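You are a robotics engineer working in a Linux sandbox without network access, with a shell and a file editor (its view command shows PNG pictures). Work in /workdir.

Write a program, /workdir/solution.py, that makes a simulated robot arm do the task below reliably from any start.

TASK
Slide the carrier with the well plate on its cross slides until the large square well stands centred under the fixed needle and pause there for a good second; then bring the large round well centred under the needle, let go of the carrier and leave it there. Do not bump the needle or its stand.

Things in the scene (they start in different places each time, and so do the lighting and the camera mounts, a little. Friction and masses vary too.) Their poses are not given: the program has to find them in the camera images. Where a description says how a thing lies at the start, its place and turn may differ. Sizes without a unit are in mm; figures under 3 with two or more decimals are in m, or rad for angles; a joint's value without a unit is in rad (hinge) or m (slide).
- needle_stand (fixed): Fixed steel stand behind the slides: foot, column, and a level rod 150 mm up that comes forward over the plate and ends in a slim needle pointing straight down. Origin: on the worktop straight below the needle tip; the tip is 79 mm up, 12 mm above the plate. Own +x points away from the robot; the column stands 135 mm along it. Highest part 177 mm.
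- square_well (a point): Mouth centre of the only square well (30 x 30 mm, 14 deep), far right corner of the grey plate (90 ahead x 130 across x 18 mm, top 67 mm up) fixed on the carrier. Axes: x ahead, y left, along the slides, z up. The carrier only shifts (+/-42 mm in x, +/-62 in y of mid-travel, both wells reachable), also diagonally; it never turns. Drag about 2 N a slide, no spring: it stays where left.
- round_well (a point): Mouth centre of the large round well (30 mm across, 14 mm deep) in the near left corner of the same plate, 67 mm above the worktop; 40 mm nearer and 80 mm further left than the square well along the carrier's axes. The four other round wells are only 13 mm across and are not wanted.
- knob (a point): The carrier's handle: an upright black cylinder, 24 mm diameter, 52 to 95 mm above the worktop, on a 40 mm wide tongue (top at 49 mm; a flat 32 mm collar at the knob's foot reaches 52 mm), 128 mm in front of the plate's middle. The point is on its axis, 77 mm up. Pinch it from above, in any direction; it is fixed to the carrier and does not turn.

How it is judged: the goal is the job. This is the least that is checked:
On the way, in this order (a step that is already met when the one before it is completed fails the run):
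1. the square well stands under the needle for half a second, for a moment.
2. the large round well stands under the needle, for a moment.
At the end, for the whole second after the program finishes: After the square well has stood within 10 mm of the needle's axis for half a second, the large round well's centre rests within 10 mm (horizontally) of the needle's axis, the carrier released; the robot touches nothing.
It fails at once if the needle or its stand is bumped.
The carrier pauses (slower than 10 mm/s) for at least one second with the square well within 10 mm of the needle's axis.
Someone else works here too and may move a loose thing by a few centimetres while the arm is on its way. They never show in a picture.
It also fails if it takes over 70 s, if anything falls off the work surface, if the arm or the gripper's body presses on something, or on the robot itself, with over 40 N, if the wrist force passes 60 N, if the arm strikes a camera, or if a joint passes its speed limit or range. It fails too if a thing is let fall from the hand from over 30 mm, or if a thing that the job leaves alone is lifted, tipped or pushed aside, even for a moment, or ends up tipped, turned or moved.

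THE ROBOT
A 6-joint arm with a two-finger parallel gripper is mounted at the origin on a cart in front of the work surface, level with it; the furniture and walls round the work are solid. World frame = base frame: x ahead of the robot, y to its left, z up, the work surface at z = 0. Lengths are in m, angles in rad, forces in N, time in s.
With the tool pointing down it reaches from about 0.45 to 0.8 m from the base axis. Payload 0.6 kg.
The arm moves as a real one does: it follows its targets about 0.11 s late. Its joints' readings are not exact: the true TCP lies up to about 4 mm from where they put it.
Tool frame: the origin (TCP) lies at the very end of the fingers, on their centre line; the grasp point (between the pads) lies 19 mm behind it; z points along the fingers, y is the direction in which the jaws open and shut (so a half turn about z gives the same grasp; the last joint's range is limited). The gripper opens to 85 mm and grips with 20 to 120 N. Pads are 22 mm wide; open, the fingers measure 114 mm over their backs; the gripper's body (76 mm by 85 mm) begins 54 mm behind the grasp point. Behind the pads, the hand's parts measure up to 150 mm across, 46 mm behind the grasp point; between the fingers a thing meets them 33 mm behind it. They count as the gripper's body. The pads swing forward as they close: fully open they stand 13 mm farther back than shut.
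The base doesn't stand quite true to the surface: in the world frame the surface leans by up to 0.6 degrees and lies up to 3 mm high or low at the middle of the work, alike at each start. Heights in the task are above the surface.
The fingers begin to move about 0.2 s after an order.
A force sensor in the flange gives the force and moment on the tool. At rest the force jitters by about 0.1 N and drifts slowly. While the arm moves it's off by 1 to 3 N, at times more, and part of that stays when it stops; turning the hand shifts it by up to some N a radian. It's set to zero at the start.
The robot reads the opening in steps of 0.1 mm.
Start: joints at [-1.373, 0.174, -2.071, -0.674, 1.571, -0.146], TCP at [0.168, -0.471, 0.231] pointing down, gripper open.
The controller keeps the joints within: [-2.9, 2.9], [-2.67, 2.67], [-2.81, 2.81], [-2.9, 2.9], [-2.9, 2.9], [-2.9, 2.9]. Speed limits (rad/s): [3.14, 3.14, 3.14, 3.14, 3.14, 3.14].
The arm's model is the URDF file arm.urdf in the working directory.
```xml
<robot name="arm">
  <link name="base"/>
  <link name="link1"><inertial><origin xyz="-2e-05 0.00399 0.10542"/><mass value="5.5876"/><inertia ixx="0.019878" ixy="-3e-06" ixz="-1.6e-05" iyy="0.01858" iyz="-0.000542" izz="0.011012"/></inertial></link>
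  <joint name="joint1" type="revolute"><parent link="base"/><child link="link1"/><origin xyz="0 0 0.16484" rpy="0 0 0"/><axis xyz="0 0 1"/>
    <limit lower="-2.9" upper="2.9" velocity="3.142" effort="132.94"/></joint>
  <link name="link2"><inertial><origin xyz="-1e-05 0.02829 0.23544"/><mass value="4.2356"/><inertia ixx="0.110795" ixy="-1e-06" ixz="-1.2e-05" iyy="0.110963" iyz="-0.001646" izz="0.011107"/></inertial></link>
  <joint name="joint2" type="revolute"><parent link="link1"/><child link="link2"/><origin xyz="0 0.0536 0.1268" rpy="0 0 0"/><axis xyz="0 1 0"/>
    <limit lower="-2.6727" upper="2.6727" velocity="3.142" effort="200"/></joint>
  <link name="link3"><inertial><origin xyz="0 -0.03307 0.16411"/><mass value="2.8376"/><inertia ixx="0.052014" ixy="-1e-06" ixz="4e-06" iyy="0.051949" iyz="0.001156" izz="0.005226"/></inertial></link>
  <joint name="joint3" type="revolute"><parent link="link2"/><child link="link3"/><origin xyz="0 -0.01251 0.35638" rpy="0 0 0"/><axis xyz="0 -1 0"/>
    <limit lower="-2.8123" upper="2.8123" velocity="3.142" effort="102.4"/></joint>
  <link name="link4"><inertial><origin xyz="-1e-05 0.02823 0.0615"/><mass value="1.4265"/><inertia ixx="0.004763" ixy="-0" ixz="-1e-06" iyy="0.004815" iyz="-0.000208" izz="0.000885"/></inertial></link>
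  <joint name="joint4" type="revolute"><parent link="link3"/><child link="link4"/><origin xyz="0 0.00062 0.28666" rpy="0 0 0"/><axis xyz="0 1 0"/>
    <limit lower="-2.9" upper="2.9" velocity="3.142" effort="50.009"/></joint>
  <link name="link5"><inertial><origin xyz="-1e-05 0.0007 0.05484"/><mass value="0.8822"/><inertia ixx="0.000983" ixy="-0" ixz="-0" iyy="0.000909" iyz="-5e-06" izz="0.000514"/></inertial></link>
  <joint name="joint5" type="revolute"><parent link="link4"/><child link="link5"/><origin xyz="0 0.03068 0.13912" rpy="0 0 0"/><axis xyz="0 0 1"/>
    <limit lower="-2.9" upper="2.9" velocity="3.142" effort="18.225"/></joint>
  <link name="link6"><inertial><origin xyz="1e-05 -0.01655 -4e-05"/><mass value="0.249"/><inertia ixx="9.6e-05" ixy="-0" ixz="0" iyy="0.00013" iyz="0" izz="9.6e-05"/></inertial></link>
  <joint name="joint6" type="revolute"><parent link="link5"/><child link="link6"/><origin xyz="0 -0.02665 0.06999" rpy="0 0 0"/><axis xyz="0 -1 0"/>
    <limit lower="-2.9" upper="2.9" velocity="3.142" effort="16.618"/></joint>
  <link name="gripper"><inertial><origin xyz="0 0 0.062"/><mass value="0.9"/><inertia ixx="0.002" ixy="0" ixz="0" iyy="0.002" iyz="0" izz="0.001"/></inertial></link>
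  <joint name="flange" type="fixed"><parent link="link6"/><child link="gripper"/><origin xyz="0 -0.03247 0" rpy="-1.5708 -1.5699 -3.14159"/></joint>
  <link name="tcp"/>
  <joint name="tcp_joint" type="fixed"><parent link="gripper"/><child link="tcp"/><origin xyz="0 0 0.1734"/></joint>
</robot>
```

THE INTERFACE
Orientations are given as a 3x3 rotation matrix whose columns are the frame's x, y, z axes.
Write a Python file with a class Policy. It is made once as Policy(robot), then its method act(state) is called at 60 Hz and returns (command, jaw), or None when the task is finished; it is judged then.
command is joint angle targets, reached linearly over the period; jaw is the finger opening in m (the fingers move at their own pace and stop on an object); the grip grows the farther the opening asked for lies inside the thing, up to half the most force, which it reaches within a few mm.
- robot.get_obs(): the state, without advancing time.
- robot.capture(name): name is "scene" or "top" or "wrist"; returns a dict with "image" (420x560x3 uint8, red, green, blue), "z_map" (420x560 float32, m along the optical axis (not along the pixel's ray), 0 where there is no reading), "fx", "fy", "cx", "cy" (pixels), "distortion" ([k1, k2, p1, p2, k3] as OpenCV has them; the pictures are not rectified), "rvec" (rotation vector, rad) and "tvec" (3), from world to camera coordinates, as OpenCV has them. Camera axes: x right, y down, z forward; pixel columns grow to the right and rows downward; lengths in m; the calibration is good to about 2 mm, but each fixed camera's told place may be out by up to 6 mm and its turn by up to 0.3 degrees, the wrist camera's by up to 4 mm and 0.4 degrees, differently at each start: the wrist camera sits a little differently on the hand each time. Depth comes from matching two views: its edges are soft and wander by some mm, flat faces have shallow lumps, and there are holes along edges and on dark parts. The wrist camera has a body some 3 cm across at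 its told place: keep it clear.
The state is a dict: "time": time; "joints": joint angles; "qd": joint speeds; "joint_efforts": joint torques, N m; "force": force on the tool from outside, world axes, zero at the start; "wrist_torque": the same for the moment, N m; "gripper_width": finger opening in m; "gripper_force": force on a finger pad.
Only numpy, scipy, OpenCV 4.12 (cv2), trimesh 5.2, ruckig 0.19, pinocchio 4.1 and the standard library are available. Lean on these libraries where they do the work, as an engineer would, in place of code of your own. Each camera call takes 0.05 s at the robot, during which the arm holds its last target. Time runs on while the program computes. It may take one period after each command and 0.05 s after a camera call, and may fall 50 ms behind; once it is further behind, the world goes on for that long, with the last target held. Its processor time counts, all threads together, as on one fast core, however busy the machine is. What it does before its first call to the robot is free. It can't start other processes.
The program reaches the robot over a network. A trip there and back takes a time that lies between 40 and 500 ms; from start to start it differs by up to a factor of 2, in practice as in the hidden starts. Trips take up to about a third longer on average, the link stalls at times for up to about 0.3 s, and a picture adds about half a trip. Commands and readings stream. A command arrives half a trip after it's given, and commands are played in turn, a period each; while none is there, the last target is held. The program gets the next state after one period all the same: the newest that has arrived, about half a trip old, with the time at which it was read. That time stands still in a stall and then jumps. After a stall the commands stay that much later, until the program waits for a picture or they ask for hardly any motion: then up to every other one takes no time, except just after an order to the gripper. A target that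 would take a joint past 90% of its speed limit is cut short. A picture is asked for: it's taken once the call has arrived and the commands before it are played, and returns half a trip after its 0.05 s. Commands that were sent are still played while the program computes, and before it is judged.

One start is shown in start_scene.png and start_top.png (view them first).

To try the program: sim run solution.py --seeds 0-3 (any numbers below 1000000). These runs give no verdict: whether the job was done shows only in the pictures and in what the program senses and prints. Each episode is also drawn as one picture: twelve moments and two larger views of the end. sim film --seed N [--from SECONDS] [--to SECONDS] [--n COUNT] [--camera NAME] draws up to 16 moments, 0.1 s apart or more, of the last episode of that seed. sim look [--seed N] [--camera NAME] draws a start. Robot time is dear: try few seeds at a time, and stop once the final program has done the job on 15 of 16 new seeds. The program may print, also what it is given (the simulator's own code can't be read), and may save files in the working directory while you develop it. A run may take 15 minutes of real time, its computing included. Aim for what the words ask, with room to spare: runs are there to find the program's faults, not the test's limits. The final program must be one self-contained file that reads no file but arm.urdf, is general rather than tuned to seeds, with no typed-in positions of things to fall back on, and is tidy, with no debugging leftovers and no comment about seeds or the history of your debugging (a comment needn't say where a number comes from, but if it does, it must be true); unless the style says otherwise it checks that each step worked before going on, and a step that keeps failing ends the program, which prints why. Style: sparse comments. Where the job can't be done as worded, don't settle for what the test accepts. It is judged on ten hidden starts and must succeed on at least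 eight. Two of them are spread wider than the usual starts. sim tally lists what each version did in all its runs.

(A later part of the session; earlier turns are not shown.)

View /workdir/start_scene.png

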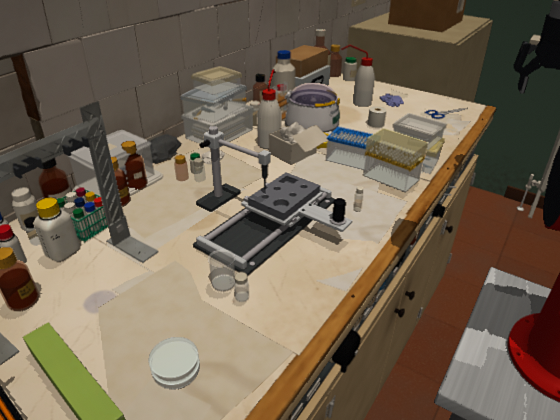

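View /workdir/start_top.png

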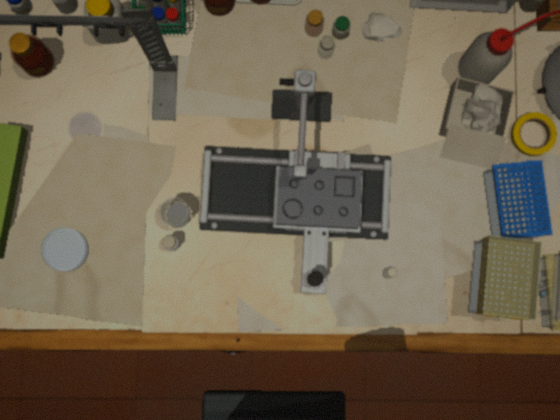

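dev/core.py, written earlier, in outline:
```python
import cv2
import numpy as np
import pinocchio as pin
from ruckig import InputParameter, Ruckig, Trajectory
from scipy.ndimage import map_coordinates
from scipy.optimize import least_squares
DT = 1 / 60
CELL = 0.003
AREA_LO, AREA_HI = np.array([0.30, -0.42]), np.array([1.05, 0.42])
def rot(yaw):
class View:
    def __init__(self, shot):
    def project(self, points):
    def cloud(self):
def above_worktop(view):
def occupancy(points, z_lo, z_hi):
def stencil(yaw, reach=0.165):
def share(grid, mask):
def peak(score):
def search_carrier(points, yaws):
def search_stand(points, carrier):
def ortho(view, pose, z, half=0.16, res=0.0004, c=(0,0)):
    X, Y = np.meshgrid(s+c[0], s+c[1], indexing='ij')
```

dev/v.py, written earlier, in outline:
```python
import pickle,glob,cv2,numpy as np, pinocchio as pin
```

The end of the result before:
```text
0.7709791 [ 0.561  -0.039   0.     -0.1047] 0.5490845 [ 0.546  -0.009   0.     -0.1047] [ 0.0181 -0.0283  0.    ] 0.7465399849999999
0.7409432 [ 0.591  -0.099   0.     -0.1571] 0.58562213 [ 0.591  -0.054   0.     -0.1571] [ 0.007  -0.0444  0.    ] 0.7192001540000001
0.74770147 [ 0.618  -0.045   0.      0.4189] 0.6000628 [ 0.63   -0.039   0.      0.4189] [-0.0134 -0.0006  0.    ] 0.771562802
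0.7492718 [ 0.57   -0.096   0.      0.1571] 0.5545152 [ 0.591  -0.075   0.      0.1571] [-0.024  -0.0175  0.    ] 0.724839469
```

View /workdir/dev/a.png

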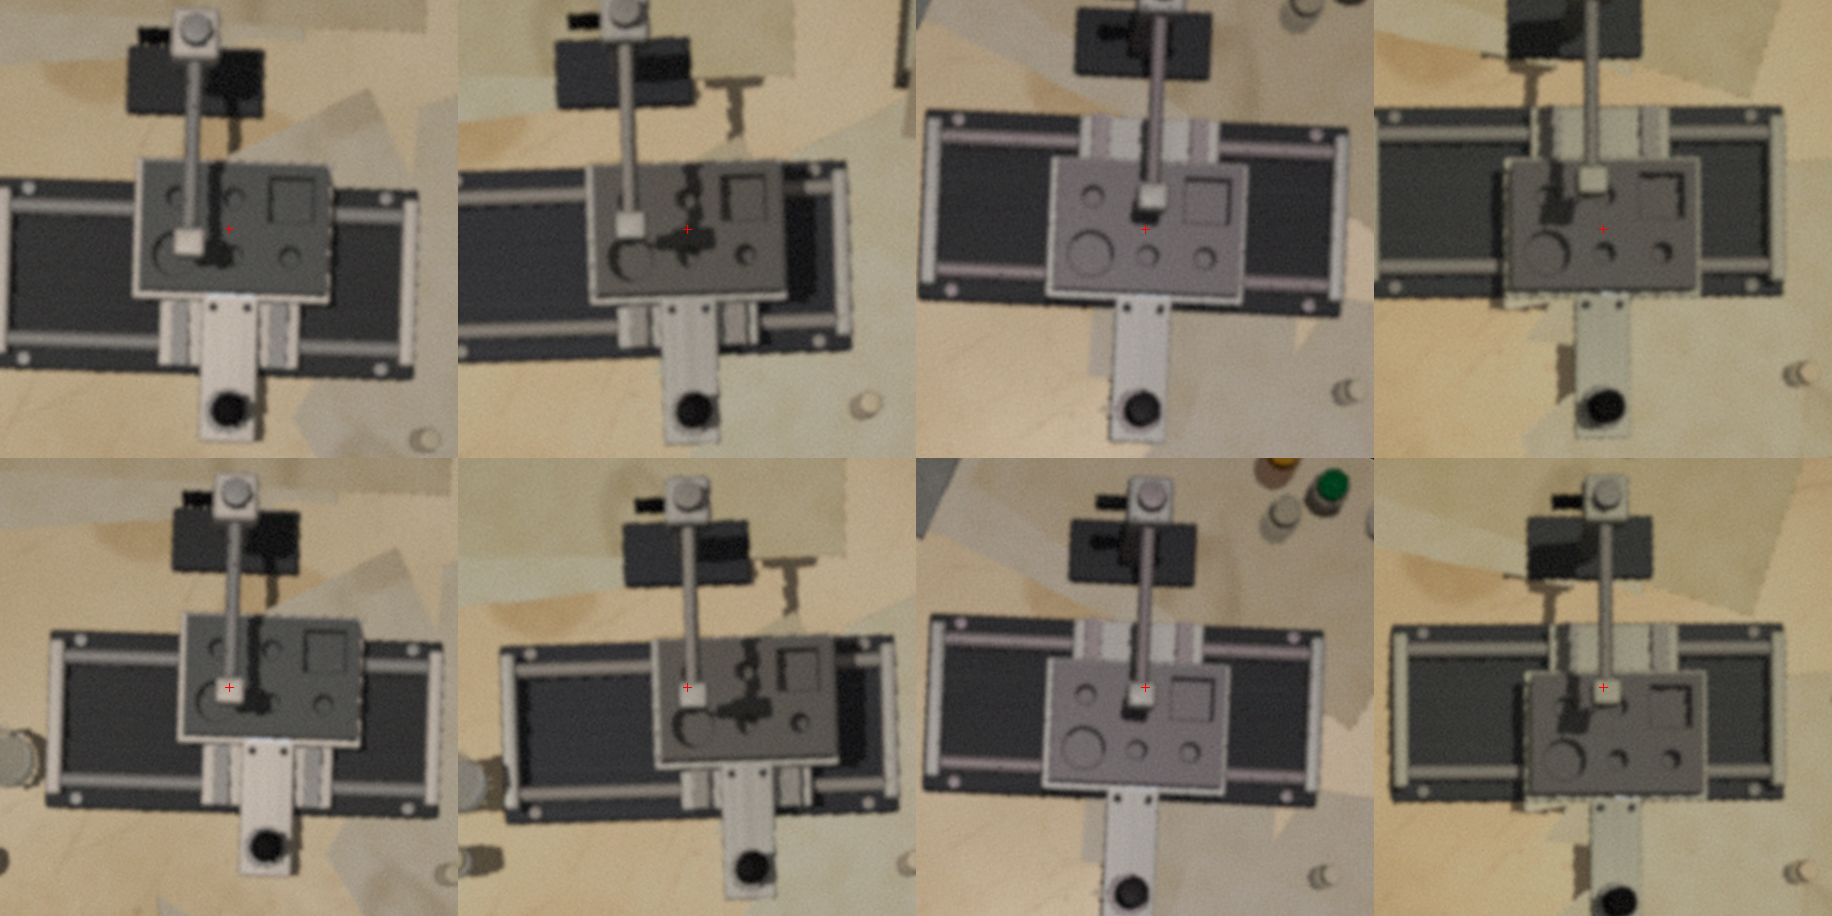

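```bash
cd /workdir; cat > dev/collect_tail.py <<'E'

import pickle
DOWN = np.diag([1.0, -1.0, -1.0])
class Arm:
    def __init__(self):
        self.model = pin.buildModelFromUrdf("arm.urdf")
        self.data = self.model.createData()
        self.tcp = self.model.getFrameId("tcp")
    def fk(self, q):
        pin.framesForwardKinematics(self.model, self.data, q)
        return self.data.oMf[self.tcp].copy()
    def ik(self, goal, q):
        for _ in range(60):
            error = pin.log6(self.fk(q).actInv(goal)).vector
            if np.linalg.norm(error) < 1e-6:
                return q
            J = pin.computeFrameJacobian(self.model, self.data, q, self.tcp)
            step = np.linalg.solve(J.T @ J + 1e-6 * np.eye(6), J.T @ error)
            q = q + step * min(1, 0.3 / np.abs(step).max())
        raise RuntimeError("ik")
def profile(length, speed, accel):
    job, path = InputParameter(1), Trajectory(1)
    job.target_position = [max(length,1e-6)]
    job.max_velocity, job.max_acceleration, job.max_jerk = [speed], [accel], [6 * accel]
    Ruckig(1).calculate(job, path)
    return [path.at_time(min(t, path.duration))[0][0] / max(length,1e-6) for t in np.arange(DT, path.duration + DT, DT)]
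class Policy:
    def __init__(s, robot):
        s.robot=robot; s.arm=Arm(); s.g=s.run(); s.jaw=0.085; s.log={}
    def act(s, st):
        s.st=st
        try: next(s.g)
        except StopIteration: return None
        return s.q, s.jaw
    def wait(s,t):
        for _ in range(round(t/DT)): yield
    def swing(s,T):
        q0=s.q;q1=s.arm.ik(T,q0)
        for u in profile(np.abs(q1-q0).max(),1.0,2.0):
            s.q=q0+u*(q1-q0); yield
    def line(s,p,v=0.15):
        T=s.arm.fk(s.q);p0=T.translation.copy()
        for u in profile(np.linalg.norm(p-p0),v,3*v):
            s.q=s.arm.ik(pin.SE3(T.rotation,p0+u*(p-p0)),s.q); yield
    def snap(s,name,cams=("wrist",)):
        yield from s.wait(0.7)
        for c in cams: s.log[name+'_'+c]=s.robot.capture(c)
        yield
        st=s.st; s.log[name]=st
        print(name,round(st['time'],2),'q',s.q.round(2),'dq',(st['joints']-s.q).round(4),'dp',((s.arm.fk(st['joints']).translation-s.arm.fk(s.q).translation)*1e3).round(1),'F',st['force'].round(1),st['gripper_width'],st['gripper_force'])
    def run(s):
        s.q=s.st['joints'].copy()
        yield from s.snap('start',('top','scene'))
        p=above_worktop(View(s.log['start_top']))
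        _,c=search_carrier(p,np.radians(np.arange(-60,61,3)));_,n=search_stand(p,c)
        s.log['c']=c;s.log['n']=n
        R=rot(c[3])
        yield from s.swing(pin.SE3(R@DOWN,n[:3]+R@[-0.06,0,0.24]))
        yield from s.snap('look')
        yield from s.swing(pin.SE3(R@pin.rpy.rpyToMatrix(0,-0.6,0)@DOWN,n[:3]+R@[-0.06,0,0.24]))
        yield from s.snap('tilt')
        yield from s.swing(pin.SE3(R@pin.rpy.rpyToMatrix(0.6,0,0)@DOWN,n[:3]+R@[-0.04,-0.08,0.24]))
        yield from s.snap('side')
        yield from s.swing(pin.SE3(R@pin.rpy.rpyToMatrix(0,0.3,0)@DOWN,n[:3]+R@[0.03,0,0.26]))
        yield from s.snap('back')
        yield from s.swing(pin.SE3(R@DOWN,c[:3]+R@[-0.128,0,0.22]))
        yield from s.line(c[:3]+R@[-0.128,0,0.125])
        yield from s.snap('hover',('wrist','top','scene'))
        pickle.dump(s.log,open('dev/c_%d.pkl'%(c[0]*1000),'wb'))
E
cat dev/core.py dev/collect_tail.py > dev/collect.py; sim run dev/collect.py --seeds 1-2; ls dev pics
```

```text
seed 1: ran (21.37 s, 0.57 s of it while the program computed)
  peaks (forces smoothed over 0.04 s; joint_speed as a share of its limit): {'wrist_N': 2.1, 'joint_speed': 0.32}
  printed:
    start 1.55 q [-1.37  0.17 -2.08 -0.67  1.57 -0.15] dq [-0.     -0.0002  0.      0.0001 -0.     -0.    ] dp [-0.   0.   0.1] F [0.2 0.2 0.1] 0.085042 0.0
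    look 5.08 q [-0.3   0.25 -1.93 -0.61  1.57 -0.46] dq [-0.0003 -0.     -0.     -0.      0.      0.    ] dp [-0.  -0.2  0. ] F [0.7 4.3 0.1] 0.085042 0.0
    tilt 8.25 q [-0.44  0.48 -2.44 -1.86  1.89 -0.51] dq [-0.     -0.      0.0001 -0.     -0.      0.    ] dp [ 0.  -0.   0.1] F [-0.6  3.6  1.4] 0.085042 0.0
    side 12.18 q [-0.58  0.54 -1.3   0.15  2.   -0.83] dq [ 0.      0.0001 -0.0001 -0.     -0.     -0.    ] dp [-0.   0.  -0.1] F [ 1.1  2.3 -0.3] 0.085042 0.0
    back 14.6 q [-0.2   0.61 -1.12  0.13  1.47 -0.34] dq [-0.0005  0.     -0.      0.      0.      0.    ] dp [-0.  -0.3 -0. ] F [ 1.5  4.4 -1.3] 0.085042 0.0
    hover 19.73 q [-0.41  0.39 -2.35 -1.17  1.57 -0.57] dq [-0.0001  0.     -0.0001 -0.0001  0.     -0.    ] dp [-0. -0. -0.] F [1.  4.1 0.2] 0.085042 0.0
seed 2: ran (21.28 s, 0.56 s of it while the program computed)
  peaks (forces smoothed over 0.04 s; joint_speed as a share of its limit): {'wrist_N': 2.13, 'joint_speed': 0.32}
  printed:
    start 1.52 q [-1.37  0.17 -2.08 -0.67  1.57 -0.15] dq [-0.0001 -0.0002  0.      0.      0.     -0.    ] dp [-0.  -0.   0.1] F [0.1 0.  0.3] 0.085042 0.0
    look 5.05 q [-0.23  0.24 -1.94 -0.61  1.57 -0.07] dq [-0.0003  0.      0.     -0.     -0.     -0.    ] dp [-0.  -0.2 -0. ] F [0.2 1.1 0.4] 0.085042 0.0
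    tilt 8.42 q [-0.25  0.54 -2.46 -2.02  1.62 -0.08] dq [-0.      0.      0.0001  0.0001 -0.     -0.    ] dp [ 0. -0. -0.] F [-0.4  1.1  0.3] 0.085042 0.0
    side 12.09 q [-0.59  0.35 -1.72 -0.22  2.11 -0.51] dq [ 0.0001  0.     -0.0001  0.     -0.     -0.    ] dp [-0.   0.1 -0. ] F [0.  0.5 0.2] 0.085042 0.0
    back 14.54 q [-0.21  0.61 -1.1   0.16  1.56 -0.05] dq [-0.0001  0.0003 -0.     -0.      0.      0.    ] dp [-0.  -0.  -0.2] F [-0.2  1.1 -0.6] 0.085042 0.0
    hover 19.72 q [-0.32  0.4  -2.33 -1.16  1.57 -0.17] dq [-0.      0.     -0.     -0.      0.0001 -0.    ] dp [-0.  0. -0.] F [0.3 1.2 0.5] 0.085042 0.0
seed 1 drawn, picture: /workdir/pics/film_6_1.png
seed 2 drawn, picture: /workdir/pics/film_6_2.png
2 run
dev:
a.png
b.png
c_573.pkl
c_588.pkl
collect.py
collect_tail.py
core.py
g_0_855.pkl
g_1_4895.pkl
g_2_5239.pkl
g_3_6596.pkl
grab.py
t1.py
v.py

pics:
film_6_1.png
film_6_2.png
look_1.png
look_2.png
look_3.png
look_4.png
look_5.png
```

```bash
cd /workdir; cat > dev/t2.py <<'E'
import sys,glob,pickle,time;sys.path.insert(0,'dev')
from core import *
from v import cloud
r=[]
for f in sorted(glob.glob('dev/c_*.pkl')):
    d=pickle.load(open(f,'rb'))
    im=[d[k]['image'][...,::-1] for k in('look_wrist','tilt_wrist','side_wrist','back_wrist','hover_wrist','hover_top')]
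    for k in('look_wrist','hover_wrist'):
        W=cloud(d[k]);h=cv2.applyColorMap(np.clip((W[...,2]+.01)/.19*255,0,255).astype('u1'),cv2.COLORMAP_TURBO);h[d[k]['z_map']==0]=0
        im.append(h)
    r+=[np.hstack(im[:4]),np.hstack(im[4:])]
cv2.imwrite('dev/a.png',np.vstack(r))
E
python3 dev/t2.py
```

View /workdir/dev/a.png

View /workdir/pics/film_6_1.png

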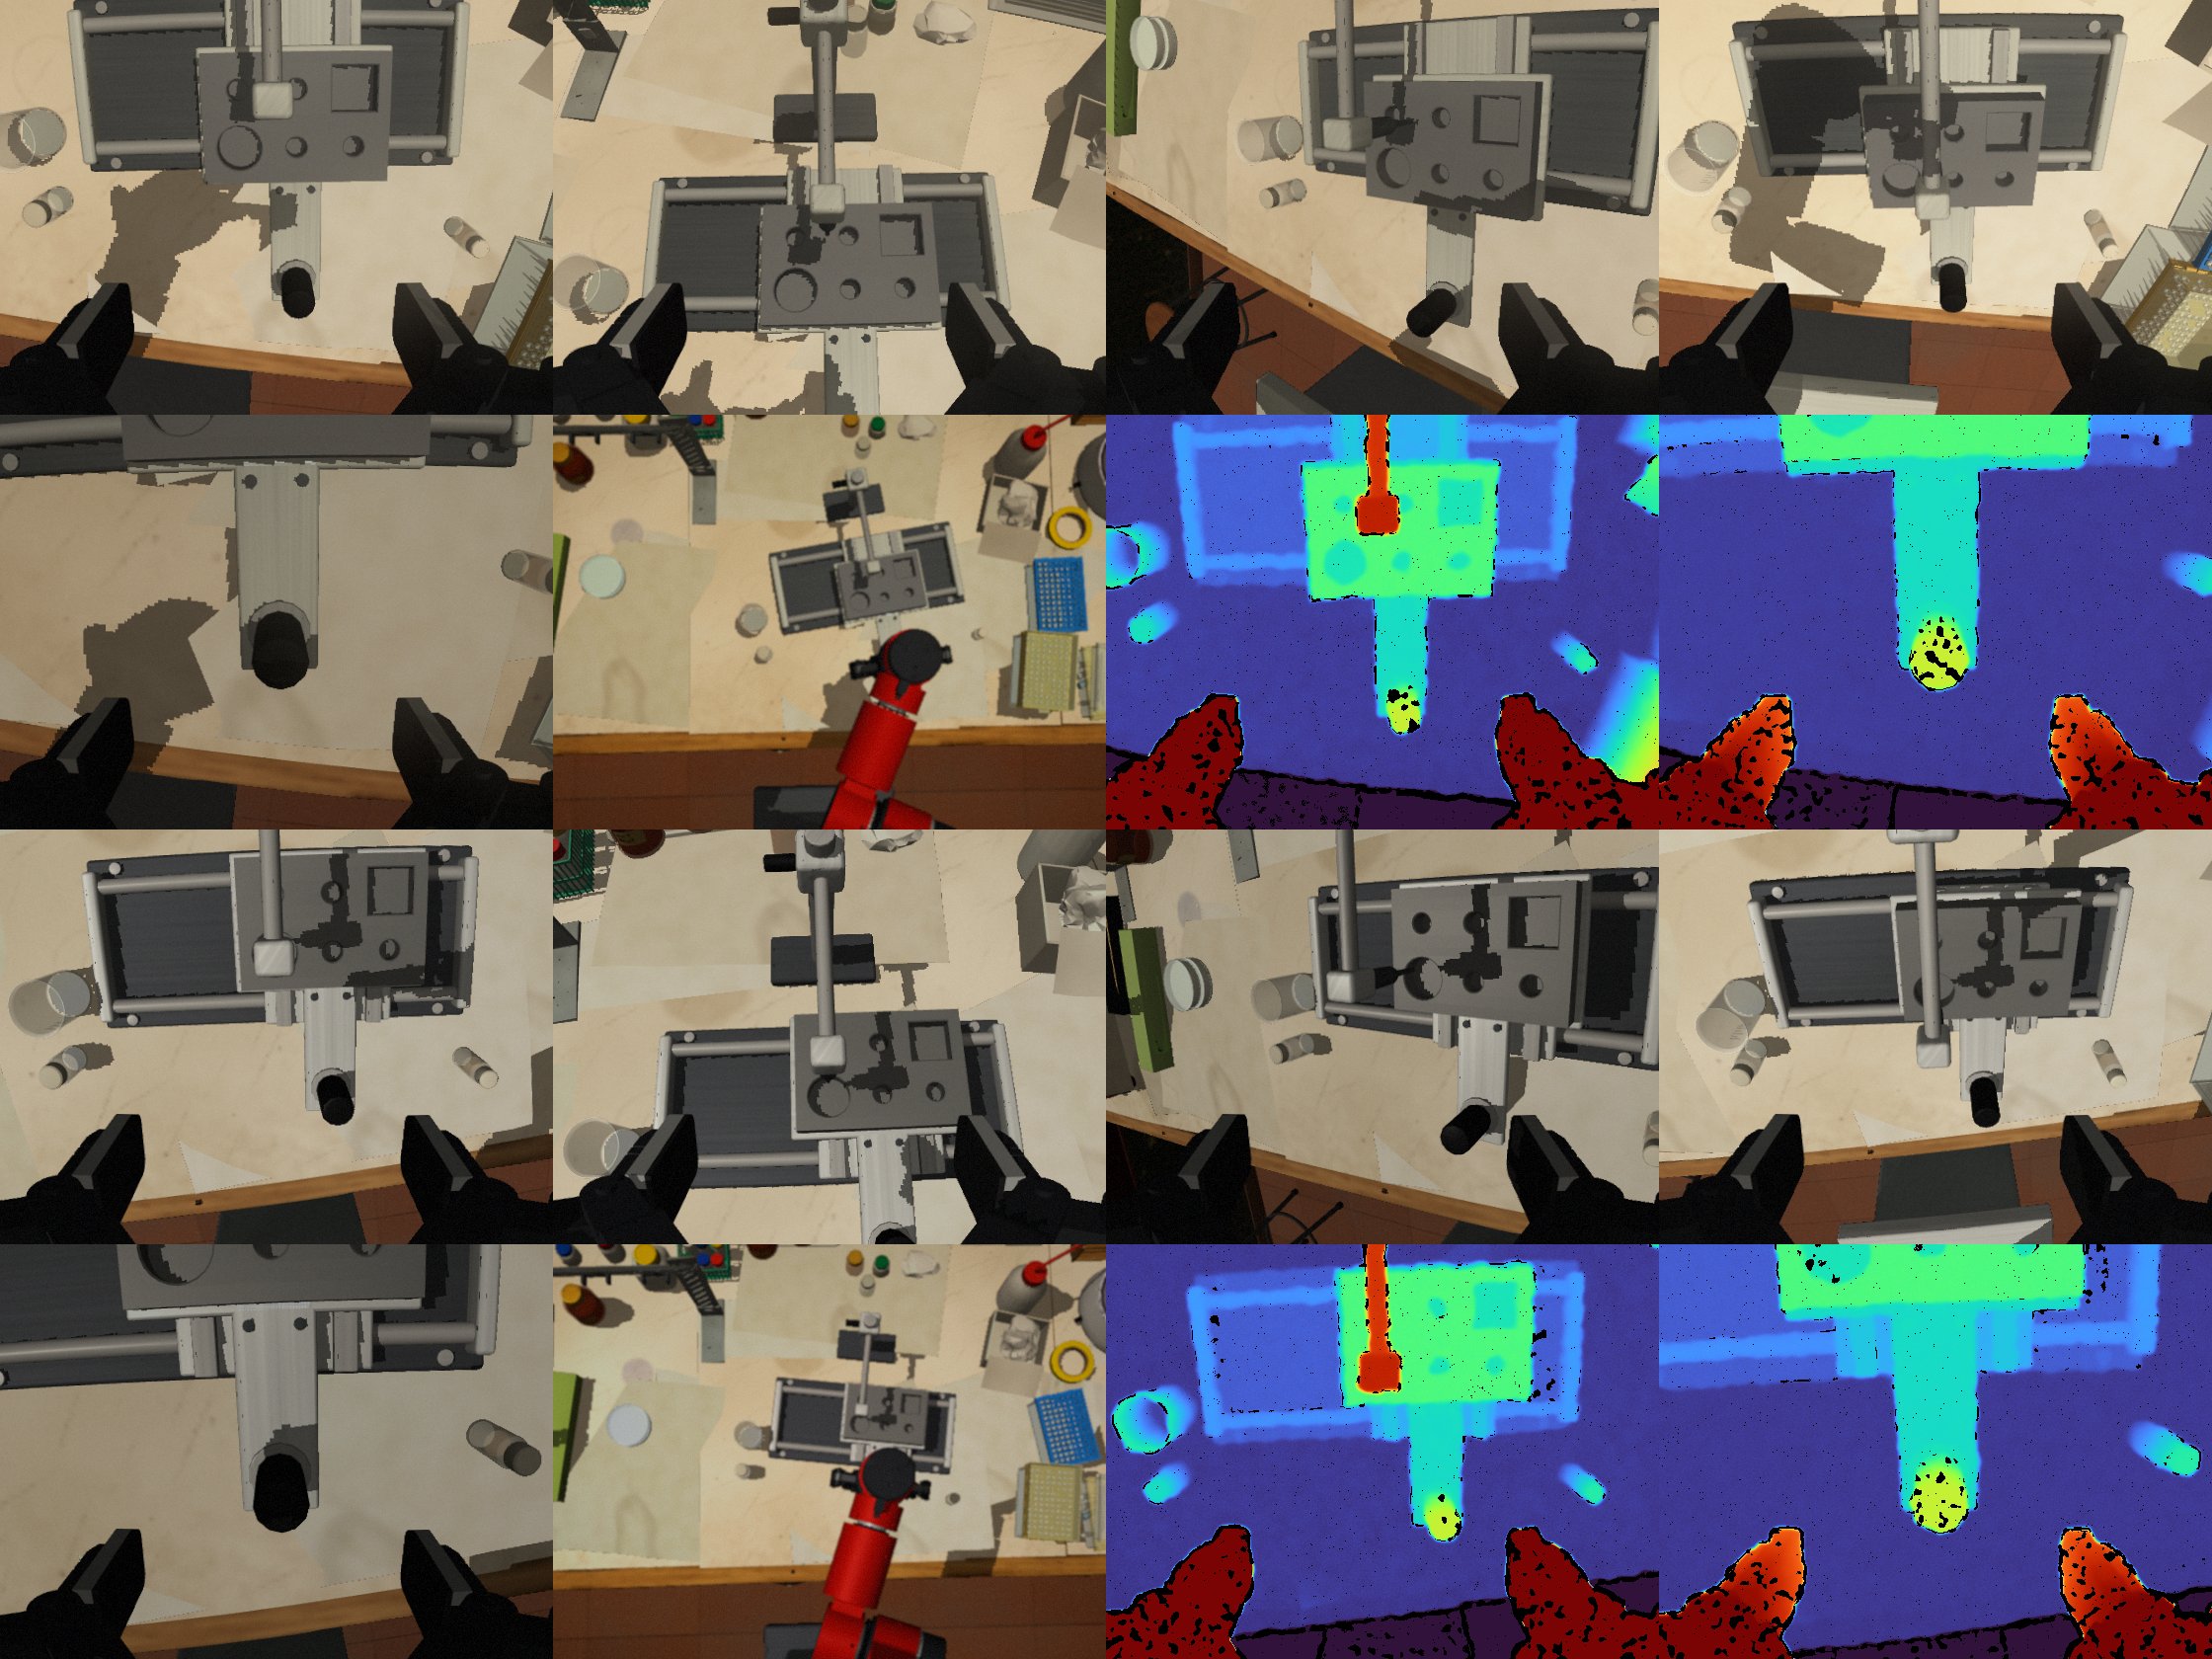

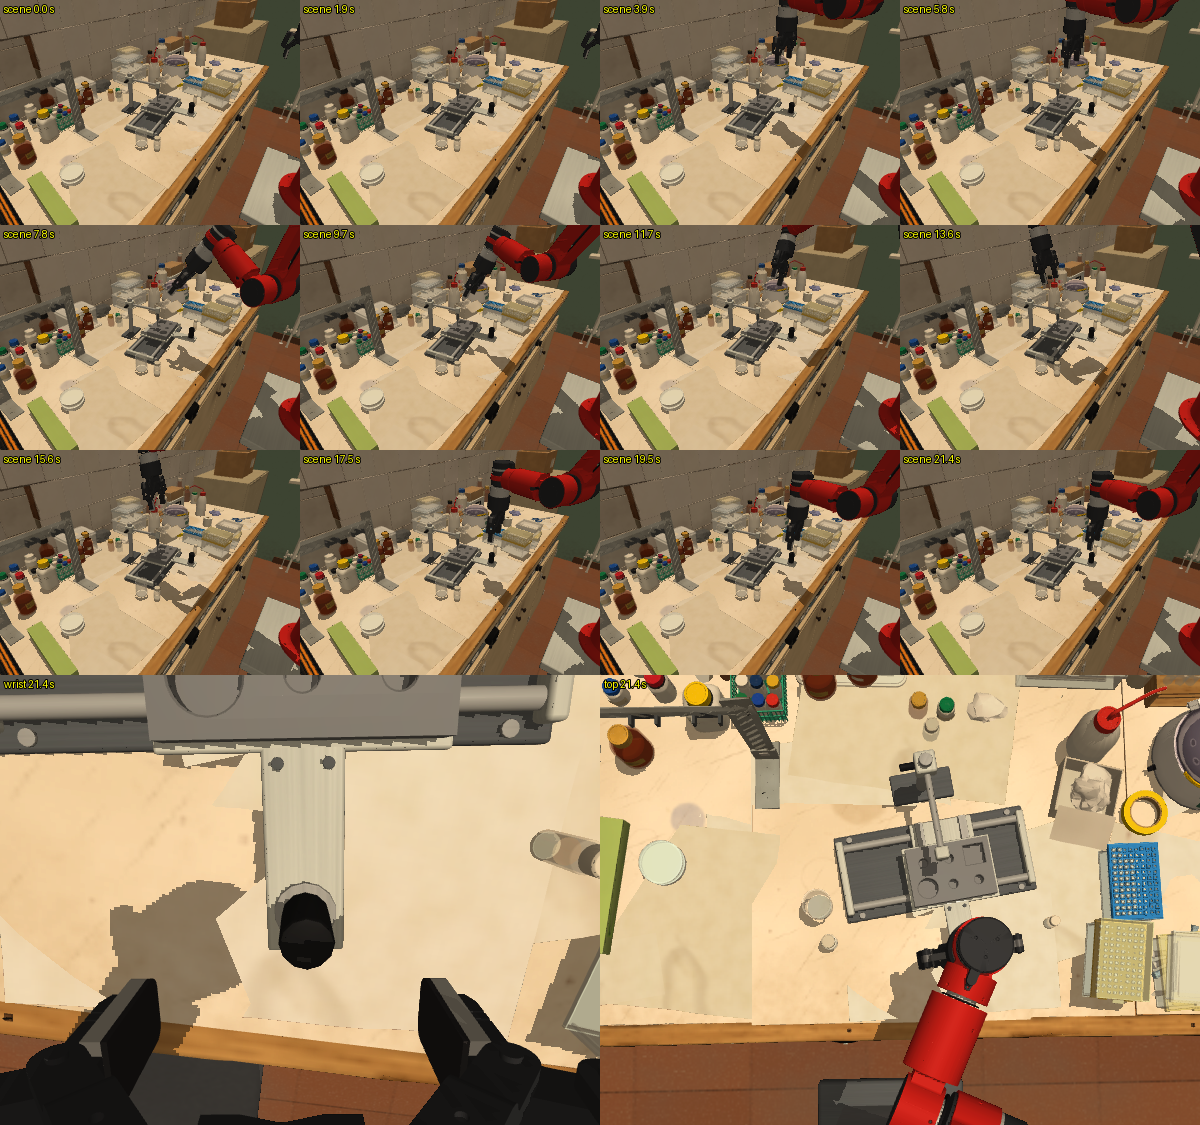

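```bash
cd /workdir; cat > dev/t3.py <<'E'
import sys,glob,pickle,time;sys.path.insert(0,'dev')
from core import *
np.set_printoptions(precision=4,suppress=True)
r=[]
for f in sorted(glob.glob('dev/c_*.pkl')):
    d=pickle.load(open(f,'rb'));c=d['c'].copy();n=d['n'].copy()
    for k in('start_top','start_scene','look_wrist','side_wrist','tilt_wrist'):
        v=View(d[k]);p=v.cloud()
        p = p[np.all((p[:, :2] > AREA_LO) & (p[:, :2] < AREA_HI), axis=1)]
        low = p[np.abs(p[:, 2]) < 0.025][::20]
        plane = least_squares(lambda w: (low[:, :2]-c[:2]) @ w[:2] + w[2] - low[:, 2], [0, 0, np.median(low[:, 2])], loss="cauchy", f_scale=0.001).x
        L=(p-c[:3])@rot(c[3]);M=(p-n[:3])@rot(c[3])
        md=lambda m:round(np.median(p[m,2])*1e3,1)
        print(k,plane,'plate',md((abs(L[:,0])<.04)&(abs(L[:,1])<.06)&(abs(L[:,2]-.067)<.012)),'head',md((np.hypot(M[:,0],M[:,1])<.007)&(M[:,2]>.14)),'knob',md((np.hypot(L[:,0]+.128,L[:,1])<.007)),'tongue',md((np.hypot(L[:,0]+.085,L[:,1])<.012)))
    v=View(d['look_wrist']);p=above_worktop(v)
    s,c=search_carrier(p,c[3]+np.radians(np.arange(-5,5.1,1)));s2,n=search_stand(p,c);print(s,c,s2,n)
    p=v.cloud();L=(p-c[:3])@rot(c[3]);c[2]=n[2]=np.median(p[(abs(L[:,0])<.04)&(abs(L[:,1])<.06)&(abs(L[:,2]-.067)<.012),2])-.067
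    ims=[]
    for pose,z,half,cc in((c,.067,.08,(0,0)),(c,.049,.08,(-.1,0)),(n,.159,.02,(0,0))):
        a=ortho(v,pose,z,half,half/320,cc)[:640,:640].copy()
        for i in range(0,640,40):
            for j in range(0,640,40): cv2.circle(a,(i,j),1,(0,0,255),-1)
        cv2.drawMarker(a,(320,320),(0,255,0),0,10);ims.append(a)
    r.append(np.hstack(ims))
cv2.imwrite('dev/a.png',np.vstack(r))
E
python3 dev/t3.py
```

View /workdir/dev/a.png

```text
start_top [0.0065 0.0026 0.0035] plate 65.4 head 153.4 knob 93.1 tongue 50.2
start_scene [ 0.0079  0.0038 -0.0048] plate 59.3 head 155.4 knob 42.7 tongue 29.1
look_wrist [0.0026 0.0041 0.0014] plate 67.7 head 163.3 knob 95.9 tongue 49.5
side_wrist [0.0067 0.0036 0.0035] plate 69.6 head 165.5 knob 97.6 tongue 51.4
tilt_wrist [ 0.0007 -0.0008  0.0001] plate 66.6 head 162.2 knob nan tongue 48.4
0.72578716 [ 0.573  -0.099   0.      0.1745] 0.45185184 [ 0.588  -0.081   0.      0.1745]
start_top [0.0087 0.0019 0.009 ] plate 72.2 head 158.6 knob 97.9 tongue 56.6
start_scene [ 0.008  0.004 -0.003] plate 61.3 head 143.9 knob 37.4 tongue 13.4
look_wrist [ 0.0025 -0.0009  0.0007] plate 67.3 head 154.9 knob 83.4 tongue 49.6
side_wrist [ 0.0046 -0.0016  0.0007] plate 66.8 head 153.9 knob 89.6 tongue 48.4
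tilt_wrist [ 0.0012 -0.0022 -0.001 ] plate 65.6 head 153.6 knob 81.2 tongue 281.2
0.7139206 [ 0.582  -0.099   0.     -0.1222] 0.49438202 [ 0.573  -0.057   0.     -0.1222]
numpy/_core/fromnumeric.py:3860: RuntimeWarning: Mean of empty slice.
  return _methods._mean(a, axis=axis, dtype=dtype,
numpy/_core/_methods.py:144: RuntimeWarning: invalid value encountered in scalar divide
  ret = ret.dtype.type(ret / rcount)
```

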